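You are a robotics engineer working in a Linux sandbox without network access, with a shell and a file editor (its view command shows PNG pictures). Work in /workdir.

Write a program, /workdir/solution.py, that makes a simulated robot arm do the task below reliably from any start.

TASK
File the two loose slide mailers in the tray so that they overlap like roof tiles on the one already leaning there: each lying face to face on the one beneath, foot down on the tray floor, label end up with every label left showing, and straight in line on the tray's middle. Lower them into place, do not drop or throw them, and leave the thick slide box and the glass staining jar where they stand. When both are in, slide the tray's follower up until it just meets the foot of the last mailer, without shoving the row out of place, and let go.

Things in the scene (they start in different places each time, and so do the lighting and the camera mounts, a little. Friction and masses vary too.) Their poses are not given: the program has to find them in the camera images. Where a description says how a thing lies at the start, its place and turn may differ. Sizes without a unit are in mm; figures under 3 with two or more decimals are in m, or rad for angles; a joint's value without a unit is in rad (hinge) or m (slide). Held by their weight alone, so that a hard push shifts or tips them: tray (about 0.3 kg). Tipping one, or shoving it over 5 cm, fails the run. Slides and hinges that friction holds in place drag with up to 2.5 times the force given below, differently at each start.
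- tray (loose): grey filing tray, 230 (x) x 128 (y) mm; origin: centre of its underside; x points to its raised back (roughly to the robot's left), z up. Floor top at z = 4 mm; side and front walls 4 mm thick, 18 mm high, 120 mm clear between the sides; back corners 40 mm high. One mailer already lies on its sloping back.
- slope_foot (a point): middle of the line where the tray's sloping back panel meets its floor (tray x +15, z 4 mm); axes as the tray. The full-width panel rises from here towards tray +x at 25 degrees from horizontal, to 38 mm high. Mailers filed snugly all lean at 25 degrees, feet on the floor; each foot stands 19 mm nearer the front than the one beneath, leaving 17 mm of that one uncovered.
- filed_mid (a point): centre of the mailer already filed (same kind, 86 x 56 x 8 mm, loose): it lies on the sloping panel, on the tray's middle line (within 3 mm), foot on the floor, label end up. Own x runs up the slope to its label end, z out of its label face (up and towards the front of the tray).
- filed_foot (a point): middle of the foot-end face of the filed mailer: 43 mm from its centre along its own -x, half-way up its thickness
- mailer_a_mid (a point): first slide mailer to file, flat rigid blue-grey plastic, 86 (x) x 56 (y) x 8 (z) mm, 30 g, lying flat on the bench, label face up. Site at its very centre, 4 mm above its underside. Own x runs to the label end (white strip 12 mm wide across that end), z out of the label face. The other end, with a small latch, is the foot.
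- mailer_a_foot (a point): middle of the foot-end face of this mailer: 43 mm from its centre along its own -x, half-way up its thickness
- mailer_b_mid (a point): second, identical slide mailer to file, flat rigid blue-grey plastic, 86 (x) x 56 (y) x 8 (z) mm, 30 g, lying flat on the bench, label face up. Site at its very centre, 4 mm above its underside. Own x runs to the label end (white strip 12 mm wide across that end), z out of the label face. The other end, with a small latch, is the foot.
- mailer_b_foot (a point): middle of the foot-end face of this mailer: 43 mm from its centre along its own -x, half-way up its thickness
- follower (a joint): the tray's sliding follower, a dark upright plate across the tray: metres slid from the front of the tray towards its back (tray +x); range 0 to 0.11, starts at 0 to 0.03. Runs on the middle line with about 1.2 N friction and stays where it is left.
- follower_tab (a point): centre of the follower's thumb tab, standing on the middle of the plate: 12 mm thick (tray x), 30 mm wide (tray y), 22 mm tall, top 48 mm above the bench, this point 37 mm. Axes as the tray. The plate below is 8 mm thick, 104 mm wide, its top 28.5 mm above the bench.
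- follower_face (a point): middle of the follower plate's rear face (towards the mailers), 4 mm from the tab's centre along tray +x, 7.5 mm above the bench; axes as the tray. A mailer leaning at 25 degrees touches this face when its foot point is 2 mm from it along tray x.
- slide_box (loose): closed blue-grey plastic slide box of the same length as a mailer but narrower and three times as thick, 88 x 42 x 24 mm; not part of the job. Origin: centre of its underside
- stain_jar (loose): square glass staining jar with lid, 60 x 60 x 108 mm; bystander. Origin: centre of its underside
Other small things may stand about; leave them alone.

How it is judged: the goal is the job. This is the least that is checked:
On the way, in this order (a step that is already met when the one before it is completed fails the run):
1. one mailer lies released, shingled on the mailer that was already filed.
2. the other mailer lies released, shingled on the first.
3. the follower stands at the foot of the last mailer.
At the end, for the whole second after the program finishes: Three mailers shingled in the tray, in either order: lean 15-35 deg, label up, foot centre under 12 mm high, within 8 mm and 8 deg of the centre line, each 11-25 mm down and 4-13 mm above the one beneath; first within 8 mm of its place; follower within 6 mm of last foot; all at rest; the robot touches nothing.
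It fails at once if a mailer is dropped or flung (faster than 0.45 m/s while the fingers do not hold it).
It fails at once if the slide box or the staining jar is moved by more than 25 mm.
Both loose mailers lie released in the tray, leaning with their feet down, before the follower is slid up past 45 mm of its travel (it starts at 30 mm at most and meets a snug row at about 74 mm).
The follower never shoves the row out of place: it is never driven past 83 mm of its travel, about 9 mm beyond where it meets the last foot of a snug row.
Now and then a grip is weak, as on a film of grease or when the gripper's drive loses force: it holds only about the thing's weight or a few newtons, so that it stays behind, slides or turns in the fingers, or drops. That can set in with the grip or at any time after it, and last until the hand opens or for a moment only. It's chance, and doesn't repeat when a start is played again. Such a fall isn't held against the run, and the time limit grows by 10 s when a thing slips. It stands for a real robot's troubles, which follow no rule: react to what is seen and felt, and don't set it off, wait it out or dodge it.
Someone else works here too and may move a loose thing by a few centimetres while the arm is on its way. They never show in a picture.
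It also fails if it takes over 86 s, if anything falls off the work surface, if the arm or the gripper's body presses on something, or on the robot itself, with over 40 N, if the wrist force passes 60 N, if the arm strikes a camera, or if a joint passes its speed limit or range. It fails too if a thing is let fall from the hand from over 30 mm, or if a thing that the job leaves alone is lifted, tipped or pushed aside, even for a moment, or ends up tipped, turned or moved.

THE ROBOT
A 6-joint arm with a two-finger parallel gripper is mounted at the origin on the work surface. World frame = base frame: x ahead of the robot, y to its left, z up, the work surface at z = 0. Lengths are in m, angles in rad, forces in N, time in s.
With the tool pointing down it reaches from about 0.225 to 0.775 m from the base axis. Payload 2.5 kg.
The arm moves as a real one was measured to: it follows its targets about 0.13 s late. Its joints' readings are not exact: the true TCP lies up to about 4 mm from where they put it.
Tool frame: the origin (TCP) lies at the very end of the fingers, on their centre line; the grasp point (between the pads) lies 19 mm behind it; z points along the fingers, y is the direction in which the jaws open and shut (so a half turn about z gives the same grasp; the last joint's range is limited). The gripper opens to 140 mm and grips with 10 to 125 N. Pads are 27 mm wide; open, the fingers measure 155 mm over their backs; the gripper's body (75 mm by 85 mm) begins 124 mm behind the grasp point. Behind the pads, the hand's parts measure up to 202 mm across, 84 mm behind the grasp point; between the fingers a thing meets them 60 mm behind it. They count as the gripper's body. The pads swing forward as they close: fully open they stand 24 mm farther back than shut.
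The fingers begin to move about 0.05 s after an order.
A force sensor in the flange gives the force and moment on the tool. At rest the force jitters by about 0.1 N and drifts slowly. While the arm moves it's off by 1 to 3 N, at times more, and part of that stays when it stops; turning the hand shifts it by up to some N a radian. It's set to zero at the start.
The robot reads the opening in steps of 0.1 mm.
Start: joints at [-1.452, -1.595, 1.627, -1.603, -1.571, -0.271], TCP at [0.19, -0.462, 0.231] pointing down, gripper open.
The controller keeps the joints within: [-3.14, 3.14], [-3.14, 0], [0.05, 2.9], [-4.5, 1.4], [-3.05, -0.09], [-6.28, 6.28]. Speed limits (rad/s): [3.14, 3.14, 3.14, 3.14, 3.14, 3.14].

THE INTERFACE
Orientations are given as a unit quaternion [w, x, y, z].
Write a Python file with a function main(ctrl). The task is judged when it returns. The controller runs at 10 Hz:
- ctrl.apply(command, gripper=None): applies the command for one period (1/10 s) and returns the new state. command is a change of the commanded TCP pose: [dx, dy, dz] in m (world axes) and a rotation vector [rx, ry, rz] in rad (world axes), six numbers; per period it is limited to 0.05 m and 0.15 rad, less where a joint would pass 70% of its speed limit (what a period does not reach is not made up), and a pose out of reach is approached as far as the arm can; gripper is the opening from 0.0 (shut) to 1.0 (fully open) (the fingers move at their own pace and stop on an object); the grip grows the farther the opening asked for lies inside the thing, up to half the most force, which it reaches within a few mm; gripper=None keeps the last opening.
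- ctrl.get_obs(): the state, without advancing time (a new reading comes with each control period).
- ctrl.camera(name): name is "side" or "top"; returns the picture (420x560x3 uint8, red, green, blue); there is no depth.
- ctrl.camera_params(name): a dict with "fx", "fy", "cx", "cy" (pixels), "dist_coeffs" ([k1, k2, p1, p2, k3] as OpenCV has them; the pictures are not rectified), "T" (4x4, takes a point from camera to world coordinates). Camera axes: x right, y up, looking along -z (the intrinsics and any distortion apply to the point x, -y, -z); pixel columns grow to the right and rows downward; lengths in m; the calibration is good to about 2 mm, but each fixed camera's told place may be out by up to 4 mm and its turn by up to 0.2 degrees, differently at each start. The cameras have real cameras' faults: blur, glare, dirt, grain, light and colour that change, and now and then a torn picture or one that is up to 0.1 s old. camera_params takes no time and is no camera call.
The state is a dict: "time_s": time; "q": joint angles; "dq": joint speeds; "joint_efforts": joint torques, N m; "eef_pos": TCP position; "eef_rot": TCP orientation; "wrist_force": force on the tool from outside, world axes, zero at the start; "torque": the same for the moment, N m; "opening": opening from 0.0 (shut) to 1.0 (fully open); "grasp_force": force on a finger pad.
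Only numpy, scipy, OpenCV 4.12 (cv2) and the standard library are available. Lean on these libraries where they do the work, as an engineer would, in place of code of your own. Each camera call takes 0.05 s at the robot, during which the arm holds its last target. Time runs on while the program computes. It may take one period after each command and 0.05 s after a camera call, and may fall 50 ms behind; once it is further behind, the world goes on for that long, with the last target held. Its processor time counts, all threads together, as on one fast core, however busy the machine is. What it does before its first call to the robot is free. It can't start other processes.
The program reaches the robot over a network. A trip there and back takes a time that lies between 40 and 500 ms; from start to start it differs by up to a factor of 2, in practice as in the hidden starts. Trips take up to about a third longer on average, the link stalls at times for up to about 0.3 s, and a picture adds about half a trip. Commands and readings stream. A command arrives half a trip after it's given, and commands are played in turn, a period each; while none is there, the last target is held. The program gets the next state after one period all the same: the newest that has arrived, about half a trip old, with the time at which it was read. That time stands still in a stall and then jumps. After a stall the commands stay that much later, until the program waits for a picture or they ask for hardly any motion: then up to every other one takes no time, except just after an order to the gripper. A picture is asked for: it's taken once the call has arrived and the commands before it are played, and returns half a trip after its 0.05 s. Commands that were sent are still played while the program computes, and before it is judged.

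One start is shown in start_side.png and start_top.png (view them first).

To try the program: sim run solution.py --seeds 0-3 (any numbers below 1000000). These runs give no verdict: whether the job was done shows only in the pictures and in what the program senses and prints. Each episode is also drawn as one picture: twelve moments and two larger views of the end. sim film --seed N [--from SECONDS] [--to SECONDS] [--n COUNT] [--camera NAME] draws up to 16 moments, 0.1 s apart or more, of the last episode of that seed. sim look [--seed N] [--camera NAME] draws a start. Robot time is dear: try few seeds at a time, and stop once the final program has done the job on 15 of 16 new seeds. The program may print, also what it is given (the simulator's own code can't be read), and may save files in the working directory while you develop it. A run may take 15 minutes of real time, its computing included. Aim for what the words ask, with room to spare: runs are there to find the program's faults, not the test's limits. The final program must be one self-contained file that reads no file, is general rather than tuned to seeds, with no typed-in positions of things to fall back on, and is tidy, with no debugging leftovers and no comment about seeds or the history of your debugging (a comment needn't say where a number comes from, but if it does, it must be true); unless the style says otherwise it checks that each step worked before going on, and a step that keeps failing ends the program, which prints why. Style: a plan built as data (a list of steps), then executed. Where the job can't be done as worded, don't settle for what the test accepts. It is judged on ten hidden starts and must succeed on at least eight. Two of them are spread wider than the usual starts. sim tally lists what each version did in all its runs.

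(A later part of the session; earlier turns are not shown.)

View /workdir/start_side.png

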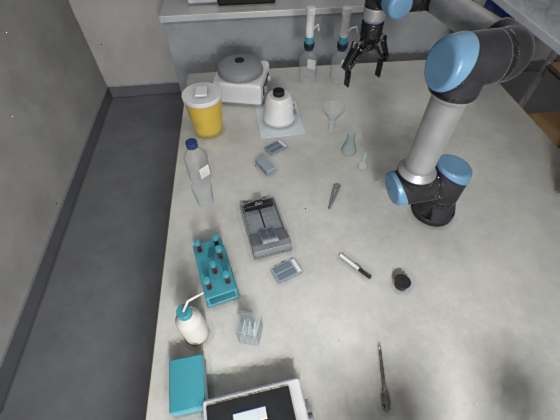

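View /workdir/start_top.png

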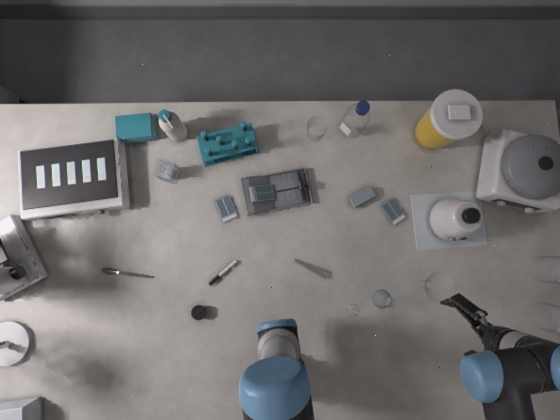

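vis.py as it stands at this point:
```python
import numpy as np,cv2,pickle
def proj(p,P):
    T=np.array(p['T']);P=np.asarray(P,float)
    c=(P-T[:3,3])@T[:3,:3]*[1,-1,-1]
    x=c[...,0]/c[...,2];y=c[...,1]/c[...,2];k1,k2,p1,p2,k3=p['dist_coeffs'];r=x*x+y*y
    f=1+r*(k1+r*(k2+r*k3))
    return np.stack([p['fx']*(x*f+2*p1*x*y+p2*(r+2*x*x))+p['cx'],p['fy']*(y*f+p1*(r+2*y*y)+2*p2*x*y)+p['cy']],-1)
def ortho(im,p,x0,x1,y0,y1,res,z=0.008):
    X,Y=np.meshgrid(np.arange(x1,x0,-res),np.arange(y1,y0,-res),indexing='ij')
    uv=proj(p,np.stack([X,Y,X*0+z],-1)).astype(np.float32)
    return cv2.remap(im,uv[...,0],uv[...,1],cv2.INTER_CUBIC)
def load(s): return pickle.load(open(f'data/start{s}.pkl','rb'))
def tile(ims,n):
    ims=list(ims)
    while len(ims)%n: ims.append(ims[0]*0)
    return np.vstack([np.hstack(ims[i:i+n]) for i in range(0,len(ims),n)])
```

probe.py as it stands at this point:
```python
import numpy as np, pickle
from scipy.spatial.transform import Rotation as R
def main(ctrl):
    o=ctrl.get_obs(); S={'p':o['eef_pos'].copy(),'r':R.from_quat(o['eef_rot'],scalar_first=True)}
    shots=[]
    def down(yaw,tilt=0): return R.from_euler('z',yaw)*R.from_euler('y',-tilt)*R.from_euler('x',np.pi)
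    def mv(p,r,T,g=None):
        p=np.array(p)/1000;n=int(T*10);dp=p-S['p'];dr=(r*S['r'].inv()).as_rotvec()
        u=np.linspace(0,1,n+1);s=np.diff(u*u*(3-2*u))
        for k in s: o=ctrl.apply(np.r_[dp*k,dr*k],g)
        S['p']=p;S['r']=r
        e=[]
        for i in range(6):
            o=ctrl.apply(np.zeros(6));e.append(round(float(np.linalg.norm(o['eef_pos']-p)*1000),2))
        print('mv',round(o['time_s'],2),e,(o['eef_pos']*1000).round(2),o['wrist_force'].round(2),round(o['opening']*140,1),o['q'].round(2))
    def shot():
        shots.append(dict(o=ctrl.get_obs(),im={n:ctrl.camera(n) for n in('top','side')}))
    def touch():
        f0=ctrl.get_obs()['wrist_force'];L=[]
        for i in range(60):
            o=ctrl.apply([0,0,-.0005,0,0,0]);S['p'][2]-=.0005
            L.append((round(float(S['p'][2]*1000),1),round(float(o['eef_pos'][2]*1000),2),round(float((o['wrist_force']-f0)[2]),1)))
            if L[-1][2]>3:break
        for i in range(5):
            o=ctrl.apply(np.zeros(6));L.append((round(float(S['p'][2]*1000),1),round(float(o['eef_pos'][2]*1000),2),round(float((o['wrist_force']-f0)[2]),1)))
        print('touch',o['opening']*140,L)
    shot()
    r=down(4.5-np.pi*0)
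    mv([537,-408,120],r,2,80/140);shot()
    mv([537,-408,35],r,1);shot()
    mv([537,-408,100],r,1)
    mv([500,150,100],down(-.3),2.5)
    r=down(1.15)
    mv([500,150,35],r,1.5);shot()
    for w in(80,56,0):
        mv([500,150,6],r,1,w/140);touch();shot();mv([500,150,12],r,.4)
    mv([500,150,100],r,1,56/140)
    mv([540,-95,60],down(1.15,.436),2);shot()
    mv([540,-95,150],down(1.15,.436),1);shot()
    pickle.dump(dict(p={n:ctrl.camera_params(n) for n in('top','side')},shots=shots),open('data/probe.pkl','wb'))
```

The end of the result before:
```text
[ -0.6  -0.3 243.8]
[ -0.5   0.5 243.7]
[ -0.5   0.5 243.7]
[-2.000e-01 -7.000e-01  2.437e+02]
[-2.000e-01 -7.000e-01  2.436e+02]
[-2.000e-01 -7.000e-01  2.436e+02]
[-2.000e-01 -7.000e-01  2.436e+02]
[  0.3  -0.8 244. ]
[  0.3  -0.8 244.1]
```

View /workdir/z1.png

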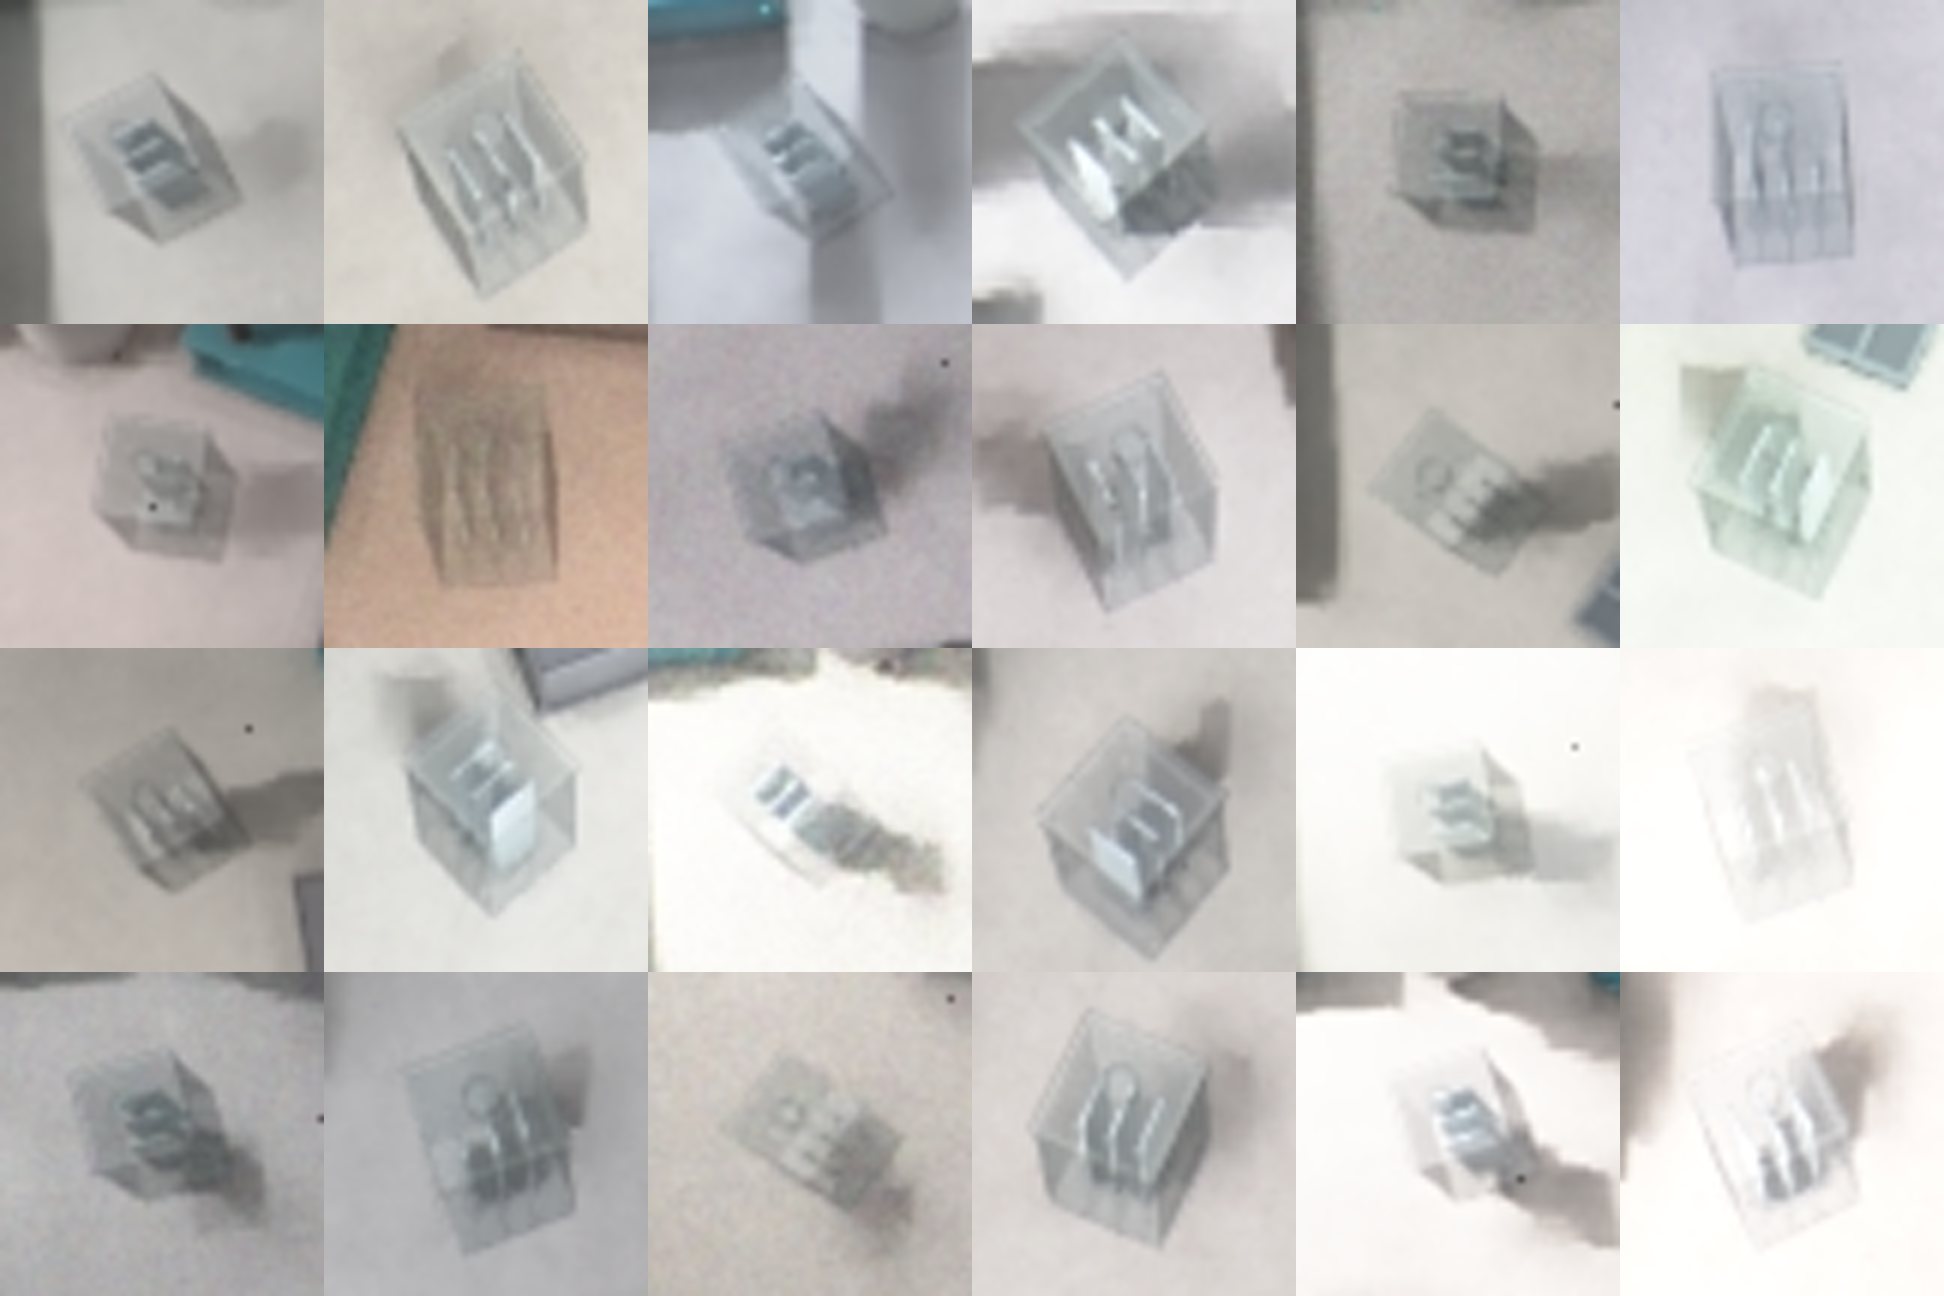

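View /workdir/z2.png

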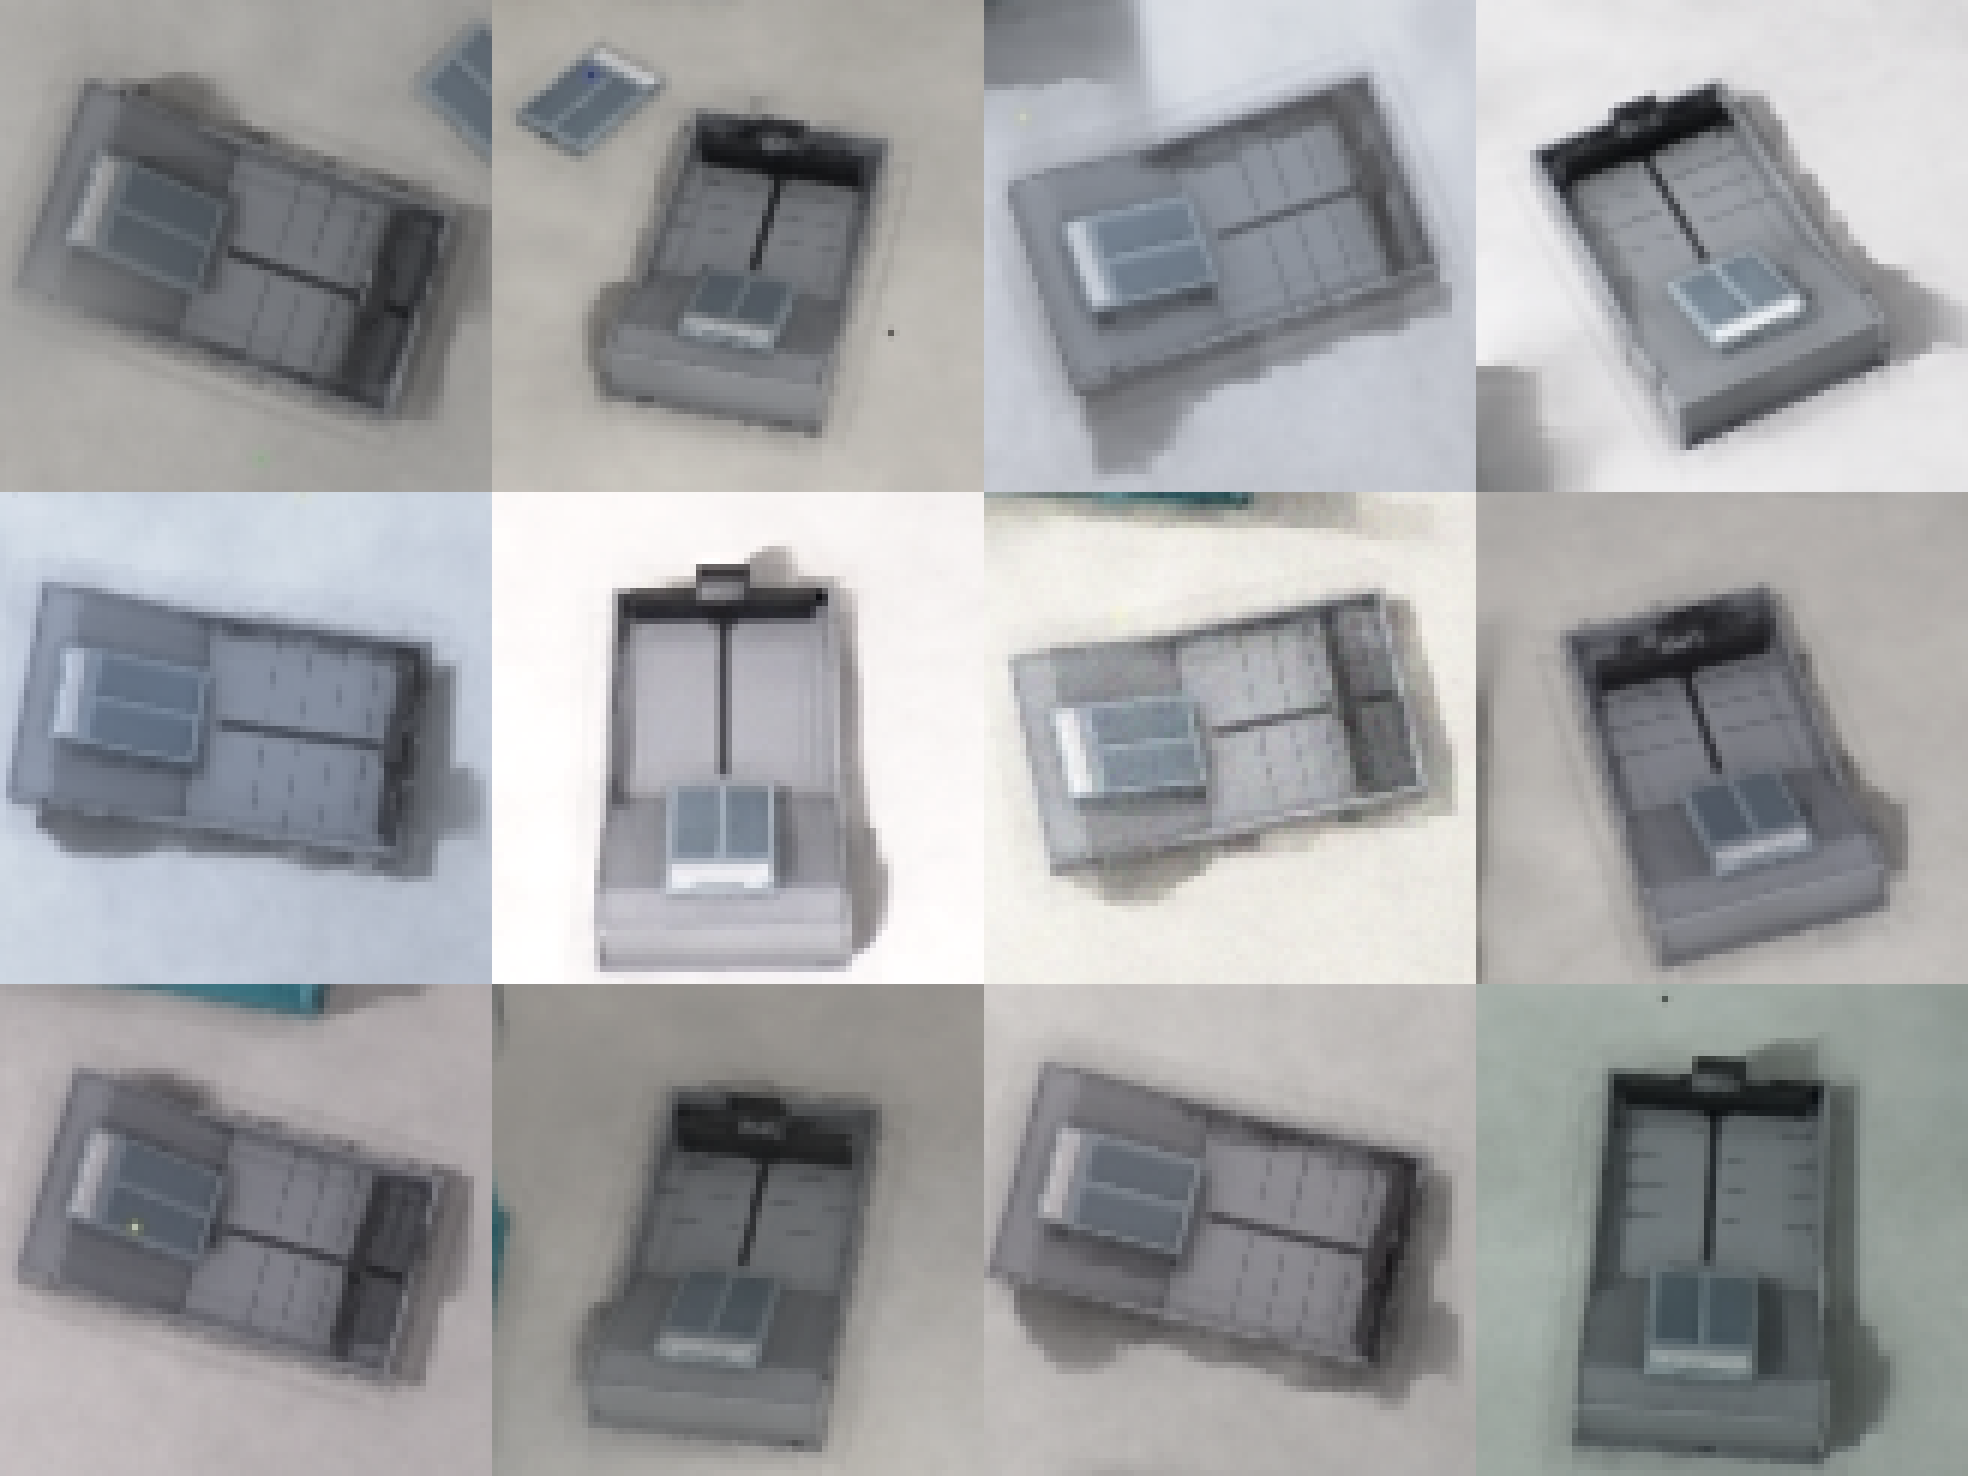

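```bash
cd /workdir; cat > p1.py <<'E'
"""File two slide mailers like roof tiles in the tray, then slide the follower up to them.

Things are located by fitting small polygon models to both camera pictures. Heights come from
touch. The job itself is the list PLAN at the end of the file. Lengths are in mm, poses are 4x4.
"""
from collections import namedtuple

import cv2
import numpy as np
from scipy.spatial.transform import Rotation

cv2.setNumThreads(1)

# ---------------------------------------------------------------- geometry

LENGTH, WIDTH, THICK = 86.0, 56.0, 8.0          # a mailer
LEAN = np.radians(25)
PITCH = THICK / np.sin(LEAN)                    # from foot to foot in a snug row
FLOOR, SLOPE_FOOT = 4.0, 15.0                   # in the tray's frame
FOLLOWER_HOME = -100.0                          # tray x of the follower's face at no travel
TAB_TOP = 48.0
JAR_SIDE, JAR_LID, JAR_TOP = 62.0, 97.0, 108.0


def pose(x=0.0, y=0.0, z=0.0, yaw=0.0, lean=0.0, roll=0.0):
    """A positive lean raises the +x end."""
    T = np.eye(4)
    T[:3, :3] = Rotation.from_euler("ZYX", [yaw, -lean, roll]).as_matrix()
    T[:3, 3] = x, y, z
    return T


def unpose(T):
    yaw, pitch, roll = Rotation.from_matrix(T[:3, :3]).as_euler("ZYX")
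    return np.array([*T[:3, 3], yaw, -pitch, roll])


def between(A, B):
    """Pose B in the frame of pose A."""
    return np.linalg.solve(A, B)


def shifted(T, by):
    return pose(*by) @ T


def transform(T, points):
    return np.asarray(points, float) @ T[:3, :3].T + T[:3, 3]


def corners(xs, ys, zs):
    return np.array([(x, y, z) for x in xs for y in ys for z in zs], float)


def leaning(foot, y=0.0, yaw=0.0):
    """Tray-frame pose of a filed mailer whose lower foot edge stands on the floor at x = foot."""
    return pose(foot, y, FLOOR, yaw, LEAN) @ pose(LENGTH / 2, 0, THICK / 2)


def foot_edge(T):
    return transform(T, [-LENGTH / 2, 0, -THICK / 2])


# ---------------------------------------------------------------- models

Model = namedtuple("Model", "quads paints count bounds")


def model(faces, bounds):
    """Faces are (paint, quad), drawn in order. Each paint's colour is read from the picture."""
    names, paints = np.unique([name for name, _ in faces], return_inverse=True)
    return Model(np.array([quad for _, quad in faces], float), paints, len(names), bounds)


def patch(paint, x0, x1, y0, y1, z0, z1=None):
    """An upward face, rising from z0 at x0 to z1 at x1."""
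    z1 = z0 if z1 is None else z1
    return [(paint, [(x0, y0, z0), (x1, y0, z1), (x1, y1, z1), (x0, y1, z0)])]


def wall(paint, a, b, z, top_a, top_b=None):
    """An upright face that looks to the right of the way from a to b."""
    return [(paint, [(*a, z), (*b, z), (*b, top_a if top_b is None else top_b), (*a, top_a)])]


def block(paint, x0, x1, y0, y1, z0, z1):
    ring = [(x0, y0), (x1, y0), (x1, y1), (x0, y1), (x0, y0)]
    sides = [wall(f"{paint} side {i}", ring[i], ring[i + 1], z0, z1)[0] for i in range(4)]
    return sides + patch(paint, x0, x1, y0, y1, z1)


def mailer_model(a=-39.5,b=23.,c=1.5,d=24.5,e=29.5,f=41.5,g=26.):
    faces = (block("shell", -43, 43, -28, 28, -4, 4) + patch("panel", a, b, c, d, 4)
             + patch("panel", a, b, -d, -c, 4) + patch("label", e, f, -g, g, 4))
    return model(faces, corners((-43, 43), (-28, 28), (-4, 4)))


def tray_model(a=2.,b=6.,c=15.,d=88.):
    rim = [(-115, 18), (c, 18), (d, 40), (115, 40)]
    runs = list(zip(rim, rim[1:]))
    faces = (patch("shade front", -127, -115, -64, 64, 0) + patch("shade back", 115, 135, -64, 64, 0)
             + patch("shade left", -115, 115, 64, 80, 0) + patch("shade right", -115, 115, -80, -64, 0)
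             + patch("floor", -111, 15, -60, 60, 4) + patch("slot", -111, b, -a, a, 4)
             + wall("in front", (-111, -60), (-111, 60), 4, 18))
    for (x0, z0), (x1, z1) in runs:
        faces += wall("in left", (x0, 60), (x1, 60), 4, z0, z1)
        faces += wall("in right", (x1, -60), (x0, -60), 4, z1, z0)
    faces += patch("slope", 15, 88, -60, 60, 4, 38) + patch("shelf", 88, 115, -60, 60, 38, 40)
    for i, ((x0, z0), (x1, z1)) in enumerate(runs):
        faces += wall("out left", (x1, 64), (x0, 64), 0, z1, z0)
        faces += wall("out right", (x0, -64), (x1, -64), 0, z0, z1)
        faces += patch(f"rim {i}", x0, x1, 60, 64, z0, z1) + patch(f"rim {i}", x0, x1, -64, -60, z0, z1)
    faces += (wall("out front", (-115, 64), (-115, -64), 0, 18) + patch("rim 0", -115, -111, -64, 64, 18)
              + wall("out back", (115, -64), (115, 64), 0, 40))
    return model(faces, np.vstack([corners((-115, 115), (-64, 64), (0, 18)),
                                   corners((88, 115), (-64, 64), (40,))]))


def follower_model(a=11.,b=32.,c=42.):
    return model(patch("shade", -20, -4, -52, 52, 4) + block("plate", -8, 0, -52, 52, 4, 28.5)
                 + block("tab", -10, 2, -15, 15, 26, 48) + wall("tag", (2, -a), (2, a), b, c),
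                 np.vstack([corners((-10, 8), (-52, 52), (4, 28.5)), corners((-10, 2), (-15, 15), (48,))]))


MAILER, TRAY, FOLLOWER = mailer_model(), tray_model(), follower_model()
BOX = model(block("box", -44, 44, -21, 21, 0, 24), corners((-44, 44), (-21, 21), (0, 24)))

# ---------------------------------------------------------------- the robot's shape

LINKS = [(162.5, 0, 90), (0, -425, 0), (0, -392.2, 0), (133.3, 0, 90), (99.7, 0, -90), (99.6, 0, 0)]
FLIP = np.diag([1.0, -1.0, -1.0, 1.0])          # the hand frame is the tool frame with z up
SPAN = 140.0


def hand_pose(state):
    T = pose(*1000 * np.asarray(state["eef_pos"]))
    T[:3, :3] = Rotation.from_quat(state["eef_rot"], scalar_first=True).as_matrix()
    return T @ FLIP


def setback(opening):
    """How far behind the TCP the fingertips stand: they swing on 100 mm links."""
    return np.sqrt(100 ** 2 - 5 ** 2) - np.sqrt(100 ** 2 - (opening / 2 - 5) ** 2)


def hand_parts(opening):
    """Corner points, in the hand frame, of both fingers, knuckles and linkages."""
    y, z = opening / 2, setback(opening)
    half = [corners((-13.5, 13.5), (y, y + 7.5), (z, z + 35)),
            corners((-13.5, 13.5), (y, y + 15), (z + 35, z + 70)),
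            np.vstack([corners((-18, 18), (y - 3, y + 34), (z + 66, z + 80)),
                       corners((-19, 19), (5, 69), (165,))])]
    return half + [part * (1, -1, 1) for part in half]


def arm_parts(q):
    """The arm's links as (end, end, radius), from its Denavit-Hartenberg table."""
    frames = [pose(yaw=np.pi)]
    for angle, (d, a, twist) in zip(q, LINKS):
        frames.append(frames[-1] @ pose(z=d, yaw=angle) @ pose(a, roll=np.radians(twist)))
    tubes = [(1, 138, 2, 138, 68), (2, 190, 2, -50, 68), (2, 7, 3, 7, 50), (3, -55, 4, 0, 46),
             (4, -60, 5, 0, 46), (5, -60, 6, 0, 46), (6, 0, 6, 65, 44)]
    return [(transform(frames[i], (0, 0, a)), transform(frames[j], (0, 0, b)), radius)
            for i, a, j, b, radius in tubes]


# ---------------------------------------------------------------- pictures

class Camera:
    def __init__(self, name, params):
        self.name = name
        self.focal = np.array([params["fx"], params["fy"]])
        self.centre = np.array([params["cx"], params["cy"]])
        self.distortion = params["dist_coeffs"]
        self.T = np.array(params["T"], float) @ FLIP
        self.T[:3, 3] *= 1000

    def project(self, points):
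        """As cv2.projectPoints, without the cost of its Jacobian."""
        p = (points - self.T[:3, 3]) @ self.T[:3, :3]
        x, y = (np.clip(p[..., i] / np.maximum(p[..., 2], 1), -1.2, 1.2) for i in (0, 1))
        k1, k2, p1, p2, k3 = self.distortion
        r = x * x + y * y
        gain = 1 + r * (k1 + r * (k2 + r * k3))
        return np.stack([x * gain + 2 * p1 * x * y + p2 * (r + 2 * x * x),
                         y * gain + 2 * p2 * x * y + p1 * (r + 2 * y * y)], -1) * self.focal + self.centre


def fill_hull(mask, pixels, value):
    cv2.fillConvexPoly(mask, cv2.convexHull(np.round(pixels * 16).astype(np.int32)), value, shift=4)


class View:
    """A picture, with a mask of what the robot leaves visible in it."""

    def __init__(self, camera, image, state):
        self.camera, self.image = camera, np.float32(image)
        visible = np.ones(image.shape[:2], np.uint8)
        hand = hand_pose(state)
        for part in hand_parts(state["opening"] * SPAN):
            fill_hull(visible, camera.project(transform(hand, part)), 0)
        ball = Rotation.create_group("I").apply([0.36, 0.48, 0.8])
        for a, b, radius in arm_parts(state["q"]):
            fill_hull(visible, camera.project(np.vstack([a + radius * ball, b + radius * ball])), 0)
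        self.visible = cv2.erode(visible, np.ones((3, 3), np.uint8))

    def plan(self, points):
        """The picture and its mask, sampled at a grid of world points."""
        at = np.float32(self.camera.project(points))
        return (cv2.remap(self.image, at, None, cv2.INTER_LINEAR, borderMode=cv2.BORDER_REPLICATE),
                cv2.remap(self.visible, at, None, cv2.INTER_NEAREST))


class Window:
    """The part of a view around some world points, in which models are drawn and compared."""
    FINE, BLUR = 6, 0.6

    def __init__(self, view, points, margin):
        self.camera = view.camera
        mask = np.zeros_like(view.visible)
        fill_hull(mask, self.camera.project(points), 1)
        mask = cv2.dilate(mask, cv2.getStructuringElement(cv2.MORPH_ELLIPSE, (2 * margin + 1,) * 2))
        whole = max(cv2.countNonZero(mask), 1)
        mask &= view.visible
        self.share = cv2.countNonZero(mask) / whole
        if self.share > 0:
            x, y, self.w, self.h = cv2.boundingRect(cv2.dilate(mask, None))
            self.origin = np.array([x, y])
            self.mask = np.float32(mask[y:y + self.h, x:x + self.w])
            self.inside = self.mask > 0
            self.support = cv2.blur(self.mask, (7, 7))[self.inside, None]
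            self.raw = view.image[y:y + self.h, x:x + self.w]
            self.data = self.detail(self.raw)

    def detail(self, layers):
        """Pixel rows with most of the slow shading (shadow, glare, dirt) taken out."""
        slow = cv2.blur(layers * self.mask[..., None], (7, 7))[self.inside] / self.support
        return layers[self.inside] - 0.8 * slow

    def draw(self, scene, canvas, colours):
        first = np.cumsum([1] + [m.count for m, _ in scene])
        paints = np.concatenate([m.paints + k for (m, _), k in zip(scene, first)])
        quads = self.camera.project(np.concatenate([transform(T, m.quads) for m, T in scene]))
        a, b = quads[:, 2] - quads[:, 0], quads[:, 3] - quads[:, 1]
        facing = a[:, 0] * b[:, 1] < a[:, 1] * b[:, 0]
        quads = np.round(((quads - self.origin + 0.5) * self.FINE - 0.5) * 16).astype(np.int32)
        for quad, paint in zip(quads[facing], paints[facing]):
            cv2.fillConvexPoly(canvas, quad, colours[paint], shift=4)
        return canvas

    def coverage(self, scene):
        """How much of each pixel each paint covers; paint 0 is the background."""
        count, n = 1 + sum(m.count for m, _ in scene), self.FINE
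        labels = self.draw(scene, np.zeros((self.h * n, self.w * n), np.uint8), range(count))
        bins = np.arange(self.h * self.w).reshape(self.h, 1, self.w, 1) * count
        cover = np.bincount((labels.reshape(self.h, n, self.w, n) + bins).ravel(), minlength=bins.size * count)
        return cv2.GaussianBlur(np.float32(cover.reshape(self.h, self.w, count)) / n ** 2, (3, 3), self.BLUR)

    def render(self, scene, colours):
        fine = self.draw(scene, np.zeros((self.h * self.FINE, self.w * self.FINE), np.float32), colours)
        return cv2.GaussianBlur(cv2.resize(fine, (self.w, self.h), interpolation=cv2.INTER_AREA), (3, 3), self.BLUR)

    def linearise(self, scene, nudged):
        """Weighted Jacobian and residual with the paints' greys solved out, and the share explained."""
        cover = self.coverage(scene)
        A, data = np.float64(self.detail(cover)), self.data.mean(1)
        area = cover[self.inside]
        typical = area.T @ self.raw[self.inside].mean(1) / (area.sum(0) + 1e-6)
        weight, ridge = np.ones(len(data)), 0.3
        for _ in range(3):
            Aw = A.T * weight
            normal = Aw @ A + ridge * np.eye(A.shape[1])
            greys = np.linalg.solve(normal, Aw @ data + ridge * typical)
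            residual = data - A @ greys
            noise = max(1.5 * np.median(np.abs(residual)), 1.0)
            weight = 1 / (1 + (residual / (2.5 * noise)) ** 2)
        colours = (greys - greys[0]).tolist()
        J = self.detail(np.dstack([self.render(a, colours) - self.render(b, colours) for a, b in nudged])) / 2
        J = J - A @ np.linalg.solve(normal, Aw @ J)
        scale = np.sqrt(weight) / (2 * noise)
        return J * scale[:, None], residual * scale, 1 - residual.var() / max(data.var(), 1e-6)


Fit = namedtuple("Fit", "x sigma score")
TURN = 0.025                                    # an angle that shows about as much as 1 mm


def fit(views, build, start, units, points, spread=30.0, rounds=8, margin=2):
    """Gauss-Newton fit of the scene build(x) to the pictures around the given world points.

    units are the parameters' natural steps, spread their prior deviation in those steps.
    """
    windows = [w for w in (Window(view, points, margin) for view in views) if w.share > 0.25]
    x, units = np.array(start, float), np.array(units, float)
    if not windows:
        return Fit(x, units * spread, 0.0)
    prior = np.ones(len(x)) / np.square(spread)
    for _ in range(rounds):
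        scene, nudged = build(x), [(build(x + d), build(x - d)) for d in np.diag(units)]
        J, residual, scores = zip(*(w.linearise(scene, nudged) for w in windows))
        J, residual = np.vstack(J), np.concatenate(residual)
        covariance = np.linalg.inv(J.T @ J + np.diag(prior))
        step = covariance @ (J.T @ residual - prior * (x - start) / units)
        x += units * np.clip(step, -3, 3)
        if np.abs(step).max() < 0.12:
            break
    score = np.average(scores, weights=[len(w.data) for w in windows])
    return Fit(x, units * np.sqrt(np.diag(covariance)), score)


# ---------------------------------------------------------------- searching

CELL = 3.0


def grid(xs, ys, z, cell=CELL):
    X, Y = np.meshgrid(np.arange(*xs, cell), np.arange(*ys, cell))
    return np.dstack([X, Y, np.full_like(X, z)])


# Rough looks from above, for the first search: (x0, x1, y0, y1, grey); the first is the surround.
MAILER_LOOK = [(-48, 48, -33, 33, 160), (-43, 43, -28, 28, 135), (-39.5, 23, -24.5, 24.5, 95),
               (-40, 23, -1.5, 1.5, 140), (29.5, 41.5, -26, 26, 185)]
TRAY_LOOK = [(-127, 127, -76, 76, 160), (-118, 115, -64, 64, 95), (15, 88, -60, 60, 80),
             (-105, 6, -2, 2, 30), (-111, -88, -56, 56, 50), (78, 90, -26, 26, 150)]
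BOX_LOOK = [(-52, 52, -29, 29, 160), (-44, 44, -21, 21, 110)]


def grey(image):
    return cv2.transform(image, np.full((1, 3), 1 / 3))


def warmth(image):
    """Low where the picture is bluish, whatever its brightness."""
    return (image[..., 0] - image[..., 2]) / (grey(image) + 20)


def search(view, points, look, yaws, count, channel=grey):
    """The best few (x, y, yaw) at which a look correlates with the picture on a grid."""
    plan, visible = view.plan(points)
    plan = channel(plan)
    plan = plan - plan.mean()
    half, fine = int(np.hypot(look[0][1], look[0][3]) / CELL) + 1, 4
    size = 2 * half + 1
    floor = 0.03 * plan.var()

    def sprite(shapes, yaw):
        canvas = np.zeros((size * fine, size * fine), np.float32)
        for x0, x1, y0, y1, value in shapes:
            outline = transform(pose(yaw=yaw), corners((x0, x1), (y0, y1), (0,)))[:, :2]
            fill_hull(canvas, (outline / CELL + half + 0.5) * fine - 0.5, value)
        return cv2.resize(canvas, (size, size), interpolation=cv2.INTER_AREA)

    scores = []
    for yaw in yaws:
        mask, template = sprite([(*look[0][:4], 1)], yaw), sprite(look, yaw)
        n = mask.sum()
        template -= mask * template.sum() / n
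        variance = cv2.filter2D(plan * plan, -1, mask / n) - cv2.filter2D(plan, -1, mask / n) ** 2
        scores.append(cv2.filter2D(plan, -1, template / np.linalg.norm(template))
                      / np.sqrt(n * (np.abs(variance) + floor)))
    best, which = np.max(scores, 0), np.argmax(scores, 0)
    best[cv2.blur(np.float32(visible), (half, half)) < 0.3] = -1
    found = []
    for _ in range(count):
        col, row = cv2.minMaxLoc(best)[3]
        found.append(np.array([*points[row, col, :2], yaws[which[row, col]]]))
        cv2.circle(best, (col, row), half * 2 // 3, -1, -1)
    return found


def search_jar(views, xs, ys):
    """Pose of the jar: the square of edges at lid height on which both cameras agree."""
    cell = 2.5
    points = grid(xs, ys, JAR_LID, cell)
    reach = JAR_SIDE / 2 / cell
    fields = []
    for view in views:
        plan, visible = view.plan(points)
        plan = cv2.GaussianBlur(grey(plan), (0, 0), 0.7)
        gx, gy = (cv2.Sobel(plan, -1, *order, scale=1 / 8) for order in ((1, 0), (0, 1)))
        power = gx * gx + gy * gy
        gain = visible / (power + 4 * np.median(power) + 0.5)
        fields.append(((gx * gx - gy * gy) * gain, 2 * gx * gy * gain))
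    yaws, scores = np.radians(np.arange(0, 90, 7.5)), []
    for yaw in yaws:
        sides = []
        for angle in (yaw, yaw + np.pi / 2):
            c, s = np.cos(angle), np.sin(angle)
            line = np.zeros((27, 27), np.uint8)
            ends = [np.round(16 * (13 + k * 0.9 * reach * np.array([-s, c]))).astype(int) for k in (-1, 1)]
            cv2.line(line, *ends, 255, 1, cv2.LINE_AA, 4)
            for along, across in fields:
                edge = cv2.addWeighted(along, np.cos(2 * angle), across, np.sin(2 * angle), 0)
                edge = cv2.filter2D(edge, -1, line / line.sum())
                sides += [cv2.warpAffine(edge, np.array([[1, 0, k * c], [0, 1, k * s]]), edge.shape[::-1])
                          for k in (-reach, reach)]
        scores.append(np.mean(sides, 0) - 0.5 * np.std(sides, 0))
    k, row, col = np.unravel_index(np.argmax(scores), np.shape(scores))
    return pose(*points[row, col, :2], 0, yaws[k]), np.max(scores)


def fit_flat(views, thing, z, start, **options):
    """Fit (x, y, yaw) of a thing that lies level on the bench."""
    def place(x):
        return pose(x[0], x[1], z, x[2])
    return fit(views, lambda x: [(thing, place(x))], start, (1, 1, TURN),
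               transform(place(start), thing.bounds), **options)

BENCH = (260, 800), (-520, 520)                 # the part of the bench that is searched
E
cat > t1.py <<'E'
import os;os.environ['OPENBLAS_NUM_THREADS']='1'
from p1 import *
import vis,time,pickle
np.set_printoptions(suppress=True,precision=2,linewidth=200)
st=pickle.load(open('data/probe.pkl','rb'))['shots'][0]['o']
def views(s):
    d=vis.load(s);return [View(Camera(n,d['p'][n]),np.median(d['im'][n],0),st) for n in('top','side')]
def ts(x,TR=TRAY,FO=FOLLOWER,MA=MAILER):
    T=pose(x[0],x[1],0,x[2]);return [(TR,T),(FO,T@pose(FOLLOWER_HOME+x[3])),(MA,T@leaning(15+x[4],x[5]))]
if __name__=='__main__':
  out={};ims=[]
  for s in range(20):
    V=views(s);t0=time.time()
    c=search(V[0],grid(*BENCH,15),TRAY_LOOK,np.radians(np.arange(40,141,5)),1)[0];t1=time.time()
    F=[fit([v],ts,[*c,15,0,0],(1,1,.01,1,1,1),transform(pose(c[0],c[1],0,c[2]),TRAY.bounds),rounds=20) for v in V];t2=time.time()
    print(s,[ (f.x,round(float(f.score),2)) for f in F],F[0].x-F[1].x)
    d=F[0].x[:2]-F[1].x[:2];V[1].camera.T[:2,3]+=d;F[1].x[:2]+=d
    C=search(V[0],grid(*BENCH,8),MAILER_LOOK,np.radians(np.arange(0,360,10)),5);t3=time.time()
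    ms=[]
    for c in C:
        a=fit_flat(V,MAILER,4,c);b=fit_flat(V,MAILER,4,c+[-14*np.cos(c[2]),-14*np.sin(c[2]),np.pi])
        if b.score>a.score:a,b=b,a;print('  flip',end='')
        print('   ',a.x,round(a.score,2),round(b.score,2),end='')
        if a.score>.8:
            G=[fit_flat([v],MAILER,4,a.x).x for v in V];ms.append((a.score,G));print(G[0]-G[1],end='')
        print()
    t4=time.time();J,js=search_jar(V,*BENCH);t5=time.time()
    B=[fit_flat(V,BOX,0,c) for c in search(V[0],grid(*BENCH,24),BOX_LOOK,np.radians(np.arange(0,180,15)),4,warmth)]
    print('   jar',unpose(J)[[0,1,3]],js,np.diff([t0,t1,t2,t3,t4,t5]))
    out[s]=dict(d=d,t=[f.x for f in F],m=[g for _,g in sorted(ms,key=lambda a:-a[0])[:2]])
  pickle.dump(out,open('data/fits.pkl','wb'))
E
python3 t1.py
```

```text
0 [(array([ 530.26, -108.96,    1.24,   23.47,    4.43,    1.89]), 0.58), (array([ 526.62, -105.67,    1.23,   20.98,    0.77,    2.57]), 0.79)] [ 3.64 -3.29  0.01  2.49  3.65 -0.68]
  flip    [ 619.76 -268.11    3.93] 0.78 0.67
  flip    [ 536.85 -410.17    4.52] 0.8 0.75[0.53 0.68 0.01]
  flip    [788.79 527.83   7.91] 0.15 0.08
    [681.48 391.95   3.61] 0.17 0.13
  flip    [602.68 508.46   8.04] 0.2 0.16
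   jar [677.5  405.     0.39] 0.28913975 [0.26 0.2  0.29 0.22 0.21]
1 [(array([624.21,  -3.21,   1.88,  13.19,  -0.06,  -0.68]), 0.79), (array([627.99,  -9.72,   1.89,  24.77,  10.13,  -1.01]), 0.63)] [ -3.78   6.51  -0.   -11.58 -10.19   0.33]
  flip    [545.13 366.45   4.03] 0.71 0.57
    [ 593.34 -350.61    4.64] 0.74 0.64
  flip    [800.05 372.14   7.94] 0.25 0.23
  flip    [681.73 -64.11   8.17] 0.32 0.31
  flip    [ 795.95 -528.88    4.69] 0.19 0.17
   jar [602.5   37.5    0.26] 0.36871397 [0.21 0.14 0.3  0.22 0.2 ]
2 [(array([618.39, -50.34,   1.29,  11.62,   5.3 ,   1.45]), 0.8), (array([621.17, -43.22,   1.29,   1.73,  -4.76,   1.74]), 0.83)] [-2.79 -7.12 -0.    9.89 10.06 -0.29]
    [ 571.1  -368.17    5.88] 0.74 0.66
    [ 445.   -266.86    1.09] 0.76 0.72
    [678.32 369.28   3.21] 0.2 0.19
    [414.83 328.86   1.36] 0.4 0.23
  flip    [ 799.53 -539.61    5.5 ] 0.14 0.14
   jar [590.     7.5    1.18] 0.3063483 [0.2  0.13 0.28 0.17 0.2 ]
3 [(array([ 545.3 , -104.02,    1.63,    9.97,   -4.71,   -0.18]), 0.78), (array([ 544.56, -102.93,    1.63,    2.09,   -4.23,   -0.67]), 0.84)] [ 0.74 -1.09  0.    7.88 -0.48  0.48]
    [ 512.55 -368.94    0.28] 0.69 0.57
  flip    [796.77 204.87   4.66] 0.22 0.22
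    [548.15 316.61   5.13] 0.53 0.5
  flip    [788.29 523.71   7.98] 0.13 0.07
    [789.91  23.32   3.17] 0.19 0.16
   jar [717.5  305.     0.65] 0.31927767 [0.21 0.21 0.28 0.2  0.21]
4 [(array([600.01,  79.71,   1.27,   6.91,   5.27,  -0.08]), 0.74), (array([603.81,  84.4 ,   1.28,   5.72,  -4.1 ,  -0.48]), 0.75)] [-3.8  -4.69 -0.01  1.2   9.37  0.4 ]
  flip    [458.06 275.16   4.3 ] 0.75 0.72
  flip    [ 421.65 -286.51    4.36] 0.78 0.76
  flip    [791.23 526.91   7.79] 0.11 0.04
  flip    [711.03 280.61   6.17] 0.24 0.21
    [ 796.24 -511.88    2.6 ] 0.1 0.06
   jar [452.5  262.5    1.18] 0.34505415 [0.22 0.19 0.29 0.2  0.21]
5 [(array([548.82, 148.45,   1.42,   6.03,  -1.29,   2.41]), 0.66), (array([549.35, 143.81,   1.42,  11.11,  -0.43,   5.74]), 0.65)] [-0.54  4.64 -0.   -5.08 -0.85 -3.32]
  flip    [ 534.11 -261.7     3.68] 0.69 0.63
    [469.31 385.19   3.82] 0.25 0.24
  flip    [795.55 450.07   7.93] 0.28 0.24
    [ 791.02 -528.58    2.33] 0.25 0.09
  flip    [556.24 519.63   6.33] 0.16 0.12
   jar [500.   422.5    0.79] 0.29830074 [0.21 0.27 0.29 0.22 0.21]
6 [(array([ 671.02, -101.69,    1.49,   10.46,   -3.  ,    1.  ]), 0.7), (array([673.04, -97.81,   1.48,   9.15,  -5.66,   1.8 ]), 0.81)] [-2.02 -3.89  0.    1.32  2.65 -0.79]
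  flip    [ 501.1  -372.52    6.88] 0.74 0.69
    [ 494.97 -266.93    3.9 ] 0.67 0.57
  flip    [802.06 134.3    4.82] 0.34 0.22
  flip    [790.9  516.79   8.03] 0.17 0.04
    [ 798.33 -519.92    2.64] 0.17 0.14
   jar [ 505.   -265.      0.39] 0.31515738 [0.2  0.24 0.28 0.19 0.21]
7 [(array([537.21,  10.52,   1.38,  25.2 ,   4.67,   2.52]), 0.75), (array([541.04,  15.26,   1.38,  22.17,   0.72,   2.59]), 0.84)] [-3.83 -4.74  0.    3.03  3.96 -0.06]
  flip    [557.58 275.     4.12] 0.72 0.67
    [ 575.21 -307.29    5.3 ] 0.71 0.67
    [ 795.9  -521.66    2.46] 0.13 0.11
  flip    [539.11 -89.81   9.25] 0.34 0.34
  flip    [728.3  522.52   7.95] 0.15 0.11
   jar [507.5   60.     1.31] 0.50034 [0.23 0.13 0.29 0.23 0.21]
8 [(array([555.97, 113.33,   1.77,  12.13,   5.68,  -1.07]), 0.85), (array([553.31, 113.03,   1.77,  10.43,   2.36,  -0.32]), 0.81)] [ 2.65  0.3   0.    1.7   3.31 -0.76]
    [ 599.66 -387.22    6.09] 0.75 0.7
  flip    [386.38 251.13   3.6 ] 0.67 0.54
  flip    [756.91 194.78   5.08] 0.31 0.28
  flip    [785.46 524.86   7.89] 0.19 0.05
  flip    [ 469.05 -356.33    8.05] 0.42 0.38
   jar [537.5 145.    0. ] 0.3267495 [0.22 0.13 0.3  0.2  0.21]
9 [(array([634.72,  48.42,   1.76,  28.71,   4.69,   2.35]), 0.73), (array([631.72,  57.33,   1.76,  12.08,  -7.72,   2.7 ]), 0.58)] [ 3.   -8.91 -0.   16.63 12.42 -0.35]
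    [ 541.18 -218.31    1.2 ] 0.78 0.7
    [ 479.16 -383.06    5.08] 0.67 0.53
    [792.82  46.72   3.07] 0.13 0.11
    [585.41 507.15   4.74] 0.1 0.09
  flip    [648.52  97.23   3.26] 0.22 0.22
   jar [605.    85.     0.13] 0.49728528 [0.23 0.24 0.31 0.22 0.21]
10 [(array([669.38,  45.95,   1.32,  26.15,   4.6 ,  -1.59]), 0.67), (array([668.98,  54.64,   1.32,  24.4 ,  -5.37,  -0.9 ]), 0.75)] [ 0.4  -8.69 -0.    1.75  9.98 -0.68]
    [ 594.   -229.86    2.76] 0.72 0.58
  flip    [442.54 287.66   3.52] 0.7 0.6
    [662.99 339.09   3.71] 0.13 0.12
  flip    [665.24 -52.06   9.23] 0.38 0.37
  flip    [788.17 524.87   7.65] 0.1 0.08
   jar [670.   12.5   0. ] 0.4256224 [0.23 0.22 0.3  0.23 0.21]
11 [(array([469.39, -42.34,   1.25,  11.46,  -0.13,   1.93]), 0.77), (array([478.4 , -40.57,   1.25,   2.42,  -5.22,   2.44]), 0.81)] [-9.02 -1.76 -0.    9.04  5.09 -0.51]
    [ 549.37 -383.82    1.51] 0.81 0.79[ 1.32  2.81 -0.  ]
    [ 370.92 -443.47    3.87] 0.77 0.69
    [ 797.66 -517.11    2.49] 0.2 0.14
  flip    [767.23  82.54   6.09] 0.2 0.19
  flip    [466.     8.47   5.96] 0.23 0.14
   jar [452.5   15.     1.18] 0.41503787 [0.21 0.14 0.28 0.19 0.21]
12 [(array([800.82, 518.37,   1.66,  15.65,  -2.47,  26.42]), 0.13), (array([790.8 , 522.2 ,   1.73,  10.1 ,   1.17,  -5.17]), 0.07)] [10.02 -3.83 -0.07  5.55 -3.65 31.6 ]
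  flip    [ 420.18 -254.93    3.12] 0.54 0.5
  flip    [470.04 404.21   4.11] 0.46 0.46
    [ 793.31 -529.47    2.42] 0.27 0.26
  flip    [792.99 323.98   4.6 ] 0.16 0.16
    [761.74 298.21   5.38] 0.19 0.19
   jar [462.5  205.     1.31] 0.4359823 [0.2  0.42 0.28 0.21 0.2 ]
13 [(array([596.51,  86.81,   1.4 ,  10.08,  -1.04,   2.79]), 0.76), (array([591.87,  87.9 ,   1.41,  16.37,   1.47,   2.07]), 0.79)] [ 4.65 -1.09 -0.   -6.29 -2.5   0.72]
    [ 637.88 -337.2     4.55] 0.79 0.78
    [ 406.86 -339.99    4.87] 0.75 0.7
  flip    [581.93 518.78   6.34] 0.22 0.21
    [797.5  273.23   4.63] 0.38 0.35
  flip    [ 802.43 -536.73    5.59] 0.17 0.09
   jar [562.5  130.     1.31] 0.3006264 [0.22 0.12 0.3  0.17 0.2 ]
14 [(array([473.43, -75.27,   1.82,  21.1 ,   2.36,  -0.21]), 0.75), (array([477.99, -78.44,   1.82,  20.6 ,   1.64,   1.07]), 0.82)] [-4.56  3.17  0.    0.5   0.73 -1.28]
    [ 675.62 -218.41   -0.08] 0.72 0.64
    [545.62 266.23   3.67] 0.71 0.57
  flip    [574.28 521.17   6.35] 0.21 0.19
    [392.59 -32.36   3.41] 0.19 0.14
    [ 450.42 -181.86    3.3 ] 0.32 0.31
   jar [462.5  -27.5    0.26] 0.3206107 [0.21 0.15 0.28 0.2  0.2 ]
15 [(array([585.72,   7.89,   1.25,  12.34,   5.07,  -2.63]), 0.78), (array([584.5 ,  11.06,   1.26,  11.34,   1.24,  -2.66]), 0.86)] [ 1.23 -3.18 -0.    1.    3.83  0.03]
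    [432.18 452.27   1.65] 0.73 0.71
    [ 579.61 -259.44    4.16] 0.79 0.72
  flip    [805.23 509.25   6.36] 0.22 0.18
  flip    [796.69 463.01   8.01] 0.35 0.28
    [ 421.2  -311.04    3.48] 0.3 0.29
   jar [532.5    7.5    1.31] 0.26351103 [0.21 0.12 0.29 0.2  0.2 ]
16 [(array([621.57,  62.69,   1.46,  26.67,   4.31,  -3.48]), 0.72), (array([627.58,  64.55,   1.47,  23.65,   0.68,  -3.37]), 0.78)] [-6.02 -1.86 -0.01  3.02  3.63 -0.11]
  flip    [ 390.35 -343.98    3.21] 0.72 0.63
  flip    [797.17 207.35   6.25] 0.12 0.11
    [410.06 355.14   1.9 ] 0.66 0.5
  flip    [550.5  522.51   6.41] 0.16 0.13
    [792.29 336.45   2.22] 0.2 0.14
   jar [587.5  105.     1.44] 0.41385812 [0.22 0.22 0.28 0.22 0.2 ]
17 [(array([662.93, -72.62,   1.48,  16.74,   3.73,  -0.67]), 0.72), (array([669.09, -77.34,   1.48,  15.69,   0.29,  -0.44]), 0.83)] [-6.16  4.72  0.    1.05  3.43 -0.23]
  flip    [473.94 160.76   5.23] 0.78 0.73
    [ 518.1  -334.43    1.6 ] 0.78 0.76
  flip    [605.94 527.99   7.87] 0.2 0.18
  flip    [769.91 145.94   5.07] 0.31 0.25
    [686.22 359.24   3.67] 0.16 0.11
   jar [687.5  -22.5    1.44] 0.36098132 [0.21 0.09 0.28 0.14 0.2 ]
18 [(array([508.35,  -4.79,   1.28,  17.55,   5.82,  -0.35]), 0.7), (array([509.33,   2.33,   1.29,  17.17,  -2.13,  -0.18]), 0.78)] [-0.98 -7.12 -0.    0.38  7.95 -0.17]
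    [563.47 399.53   1.54] 0.69 0.66
    [ 607.91 -240.62    1.09] 0.73 0.7
  flip    [ 798.36 -533.86    5.42] 0.25 0.16
  flip    [ 474.57 -332.9     7.81] 0.34 0.3
  flip    [630.69 524.38   7.98] 0.16 0.11
   jar [540.    35.     1.31] 0.4363518 [0.21 0.09 0.28 0.18 0.2 ]
19 [(array([549.81,  64.05,   1.26,  17.53,   4.29,   1.95]), 0.72), (array([553.16,  62.18,   1.26,  14.73,   1.15,   1.08]), 0.88)] [-3.34  1.87 -0.    2.8   3.14  0.87]
  flip    [552.75 355.8    4.88] 0.79 0.7
    [ 515.12 -265.22    5.2 ] 0.71 0.59
  flip    [ 798.5  -534.57    5.43] 0.2 0.12
    [584.04 509.1    4.73] 0.17 0.12
    [666.01 334.99   3.45] 0.16 0.16
   jar [525.   112.5    1.18] 0.39074743 [0.21 0.11 0.28 0.18 0.2 ]
```

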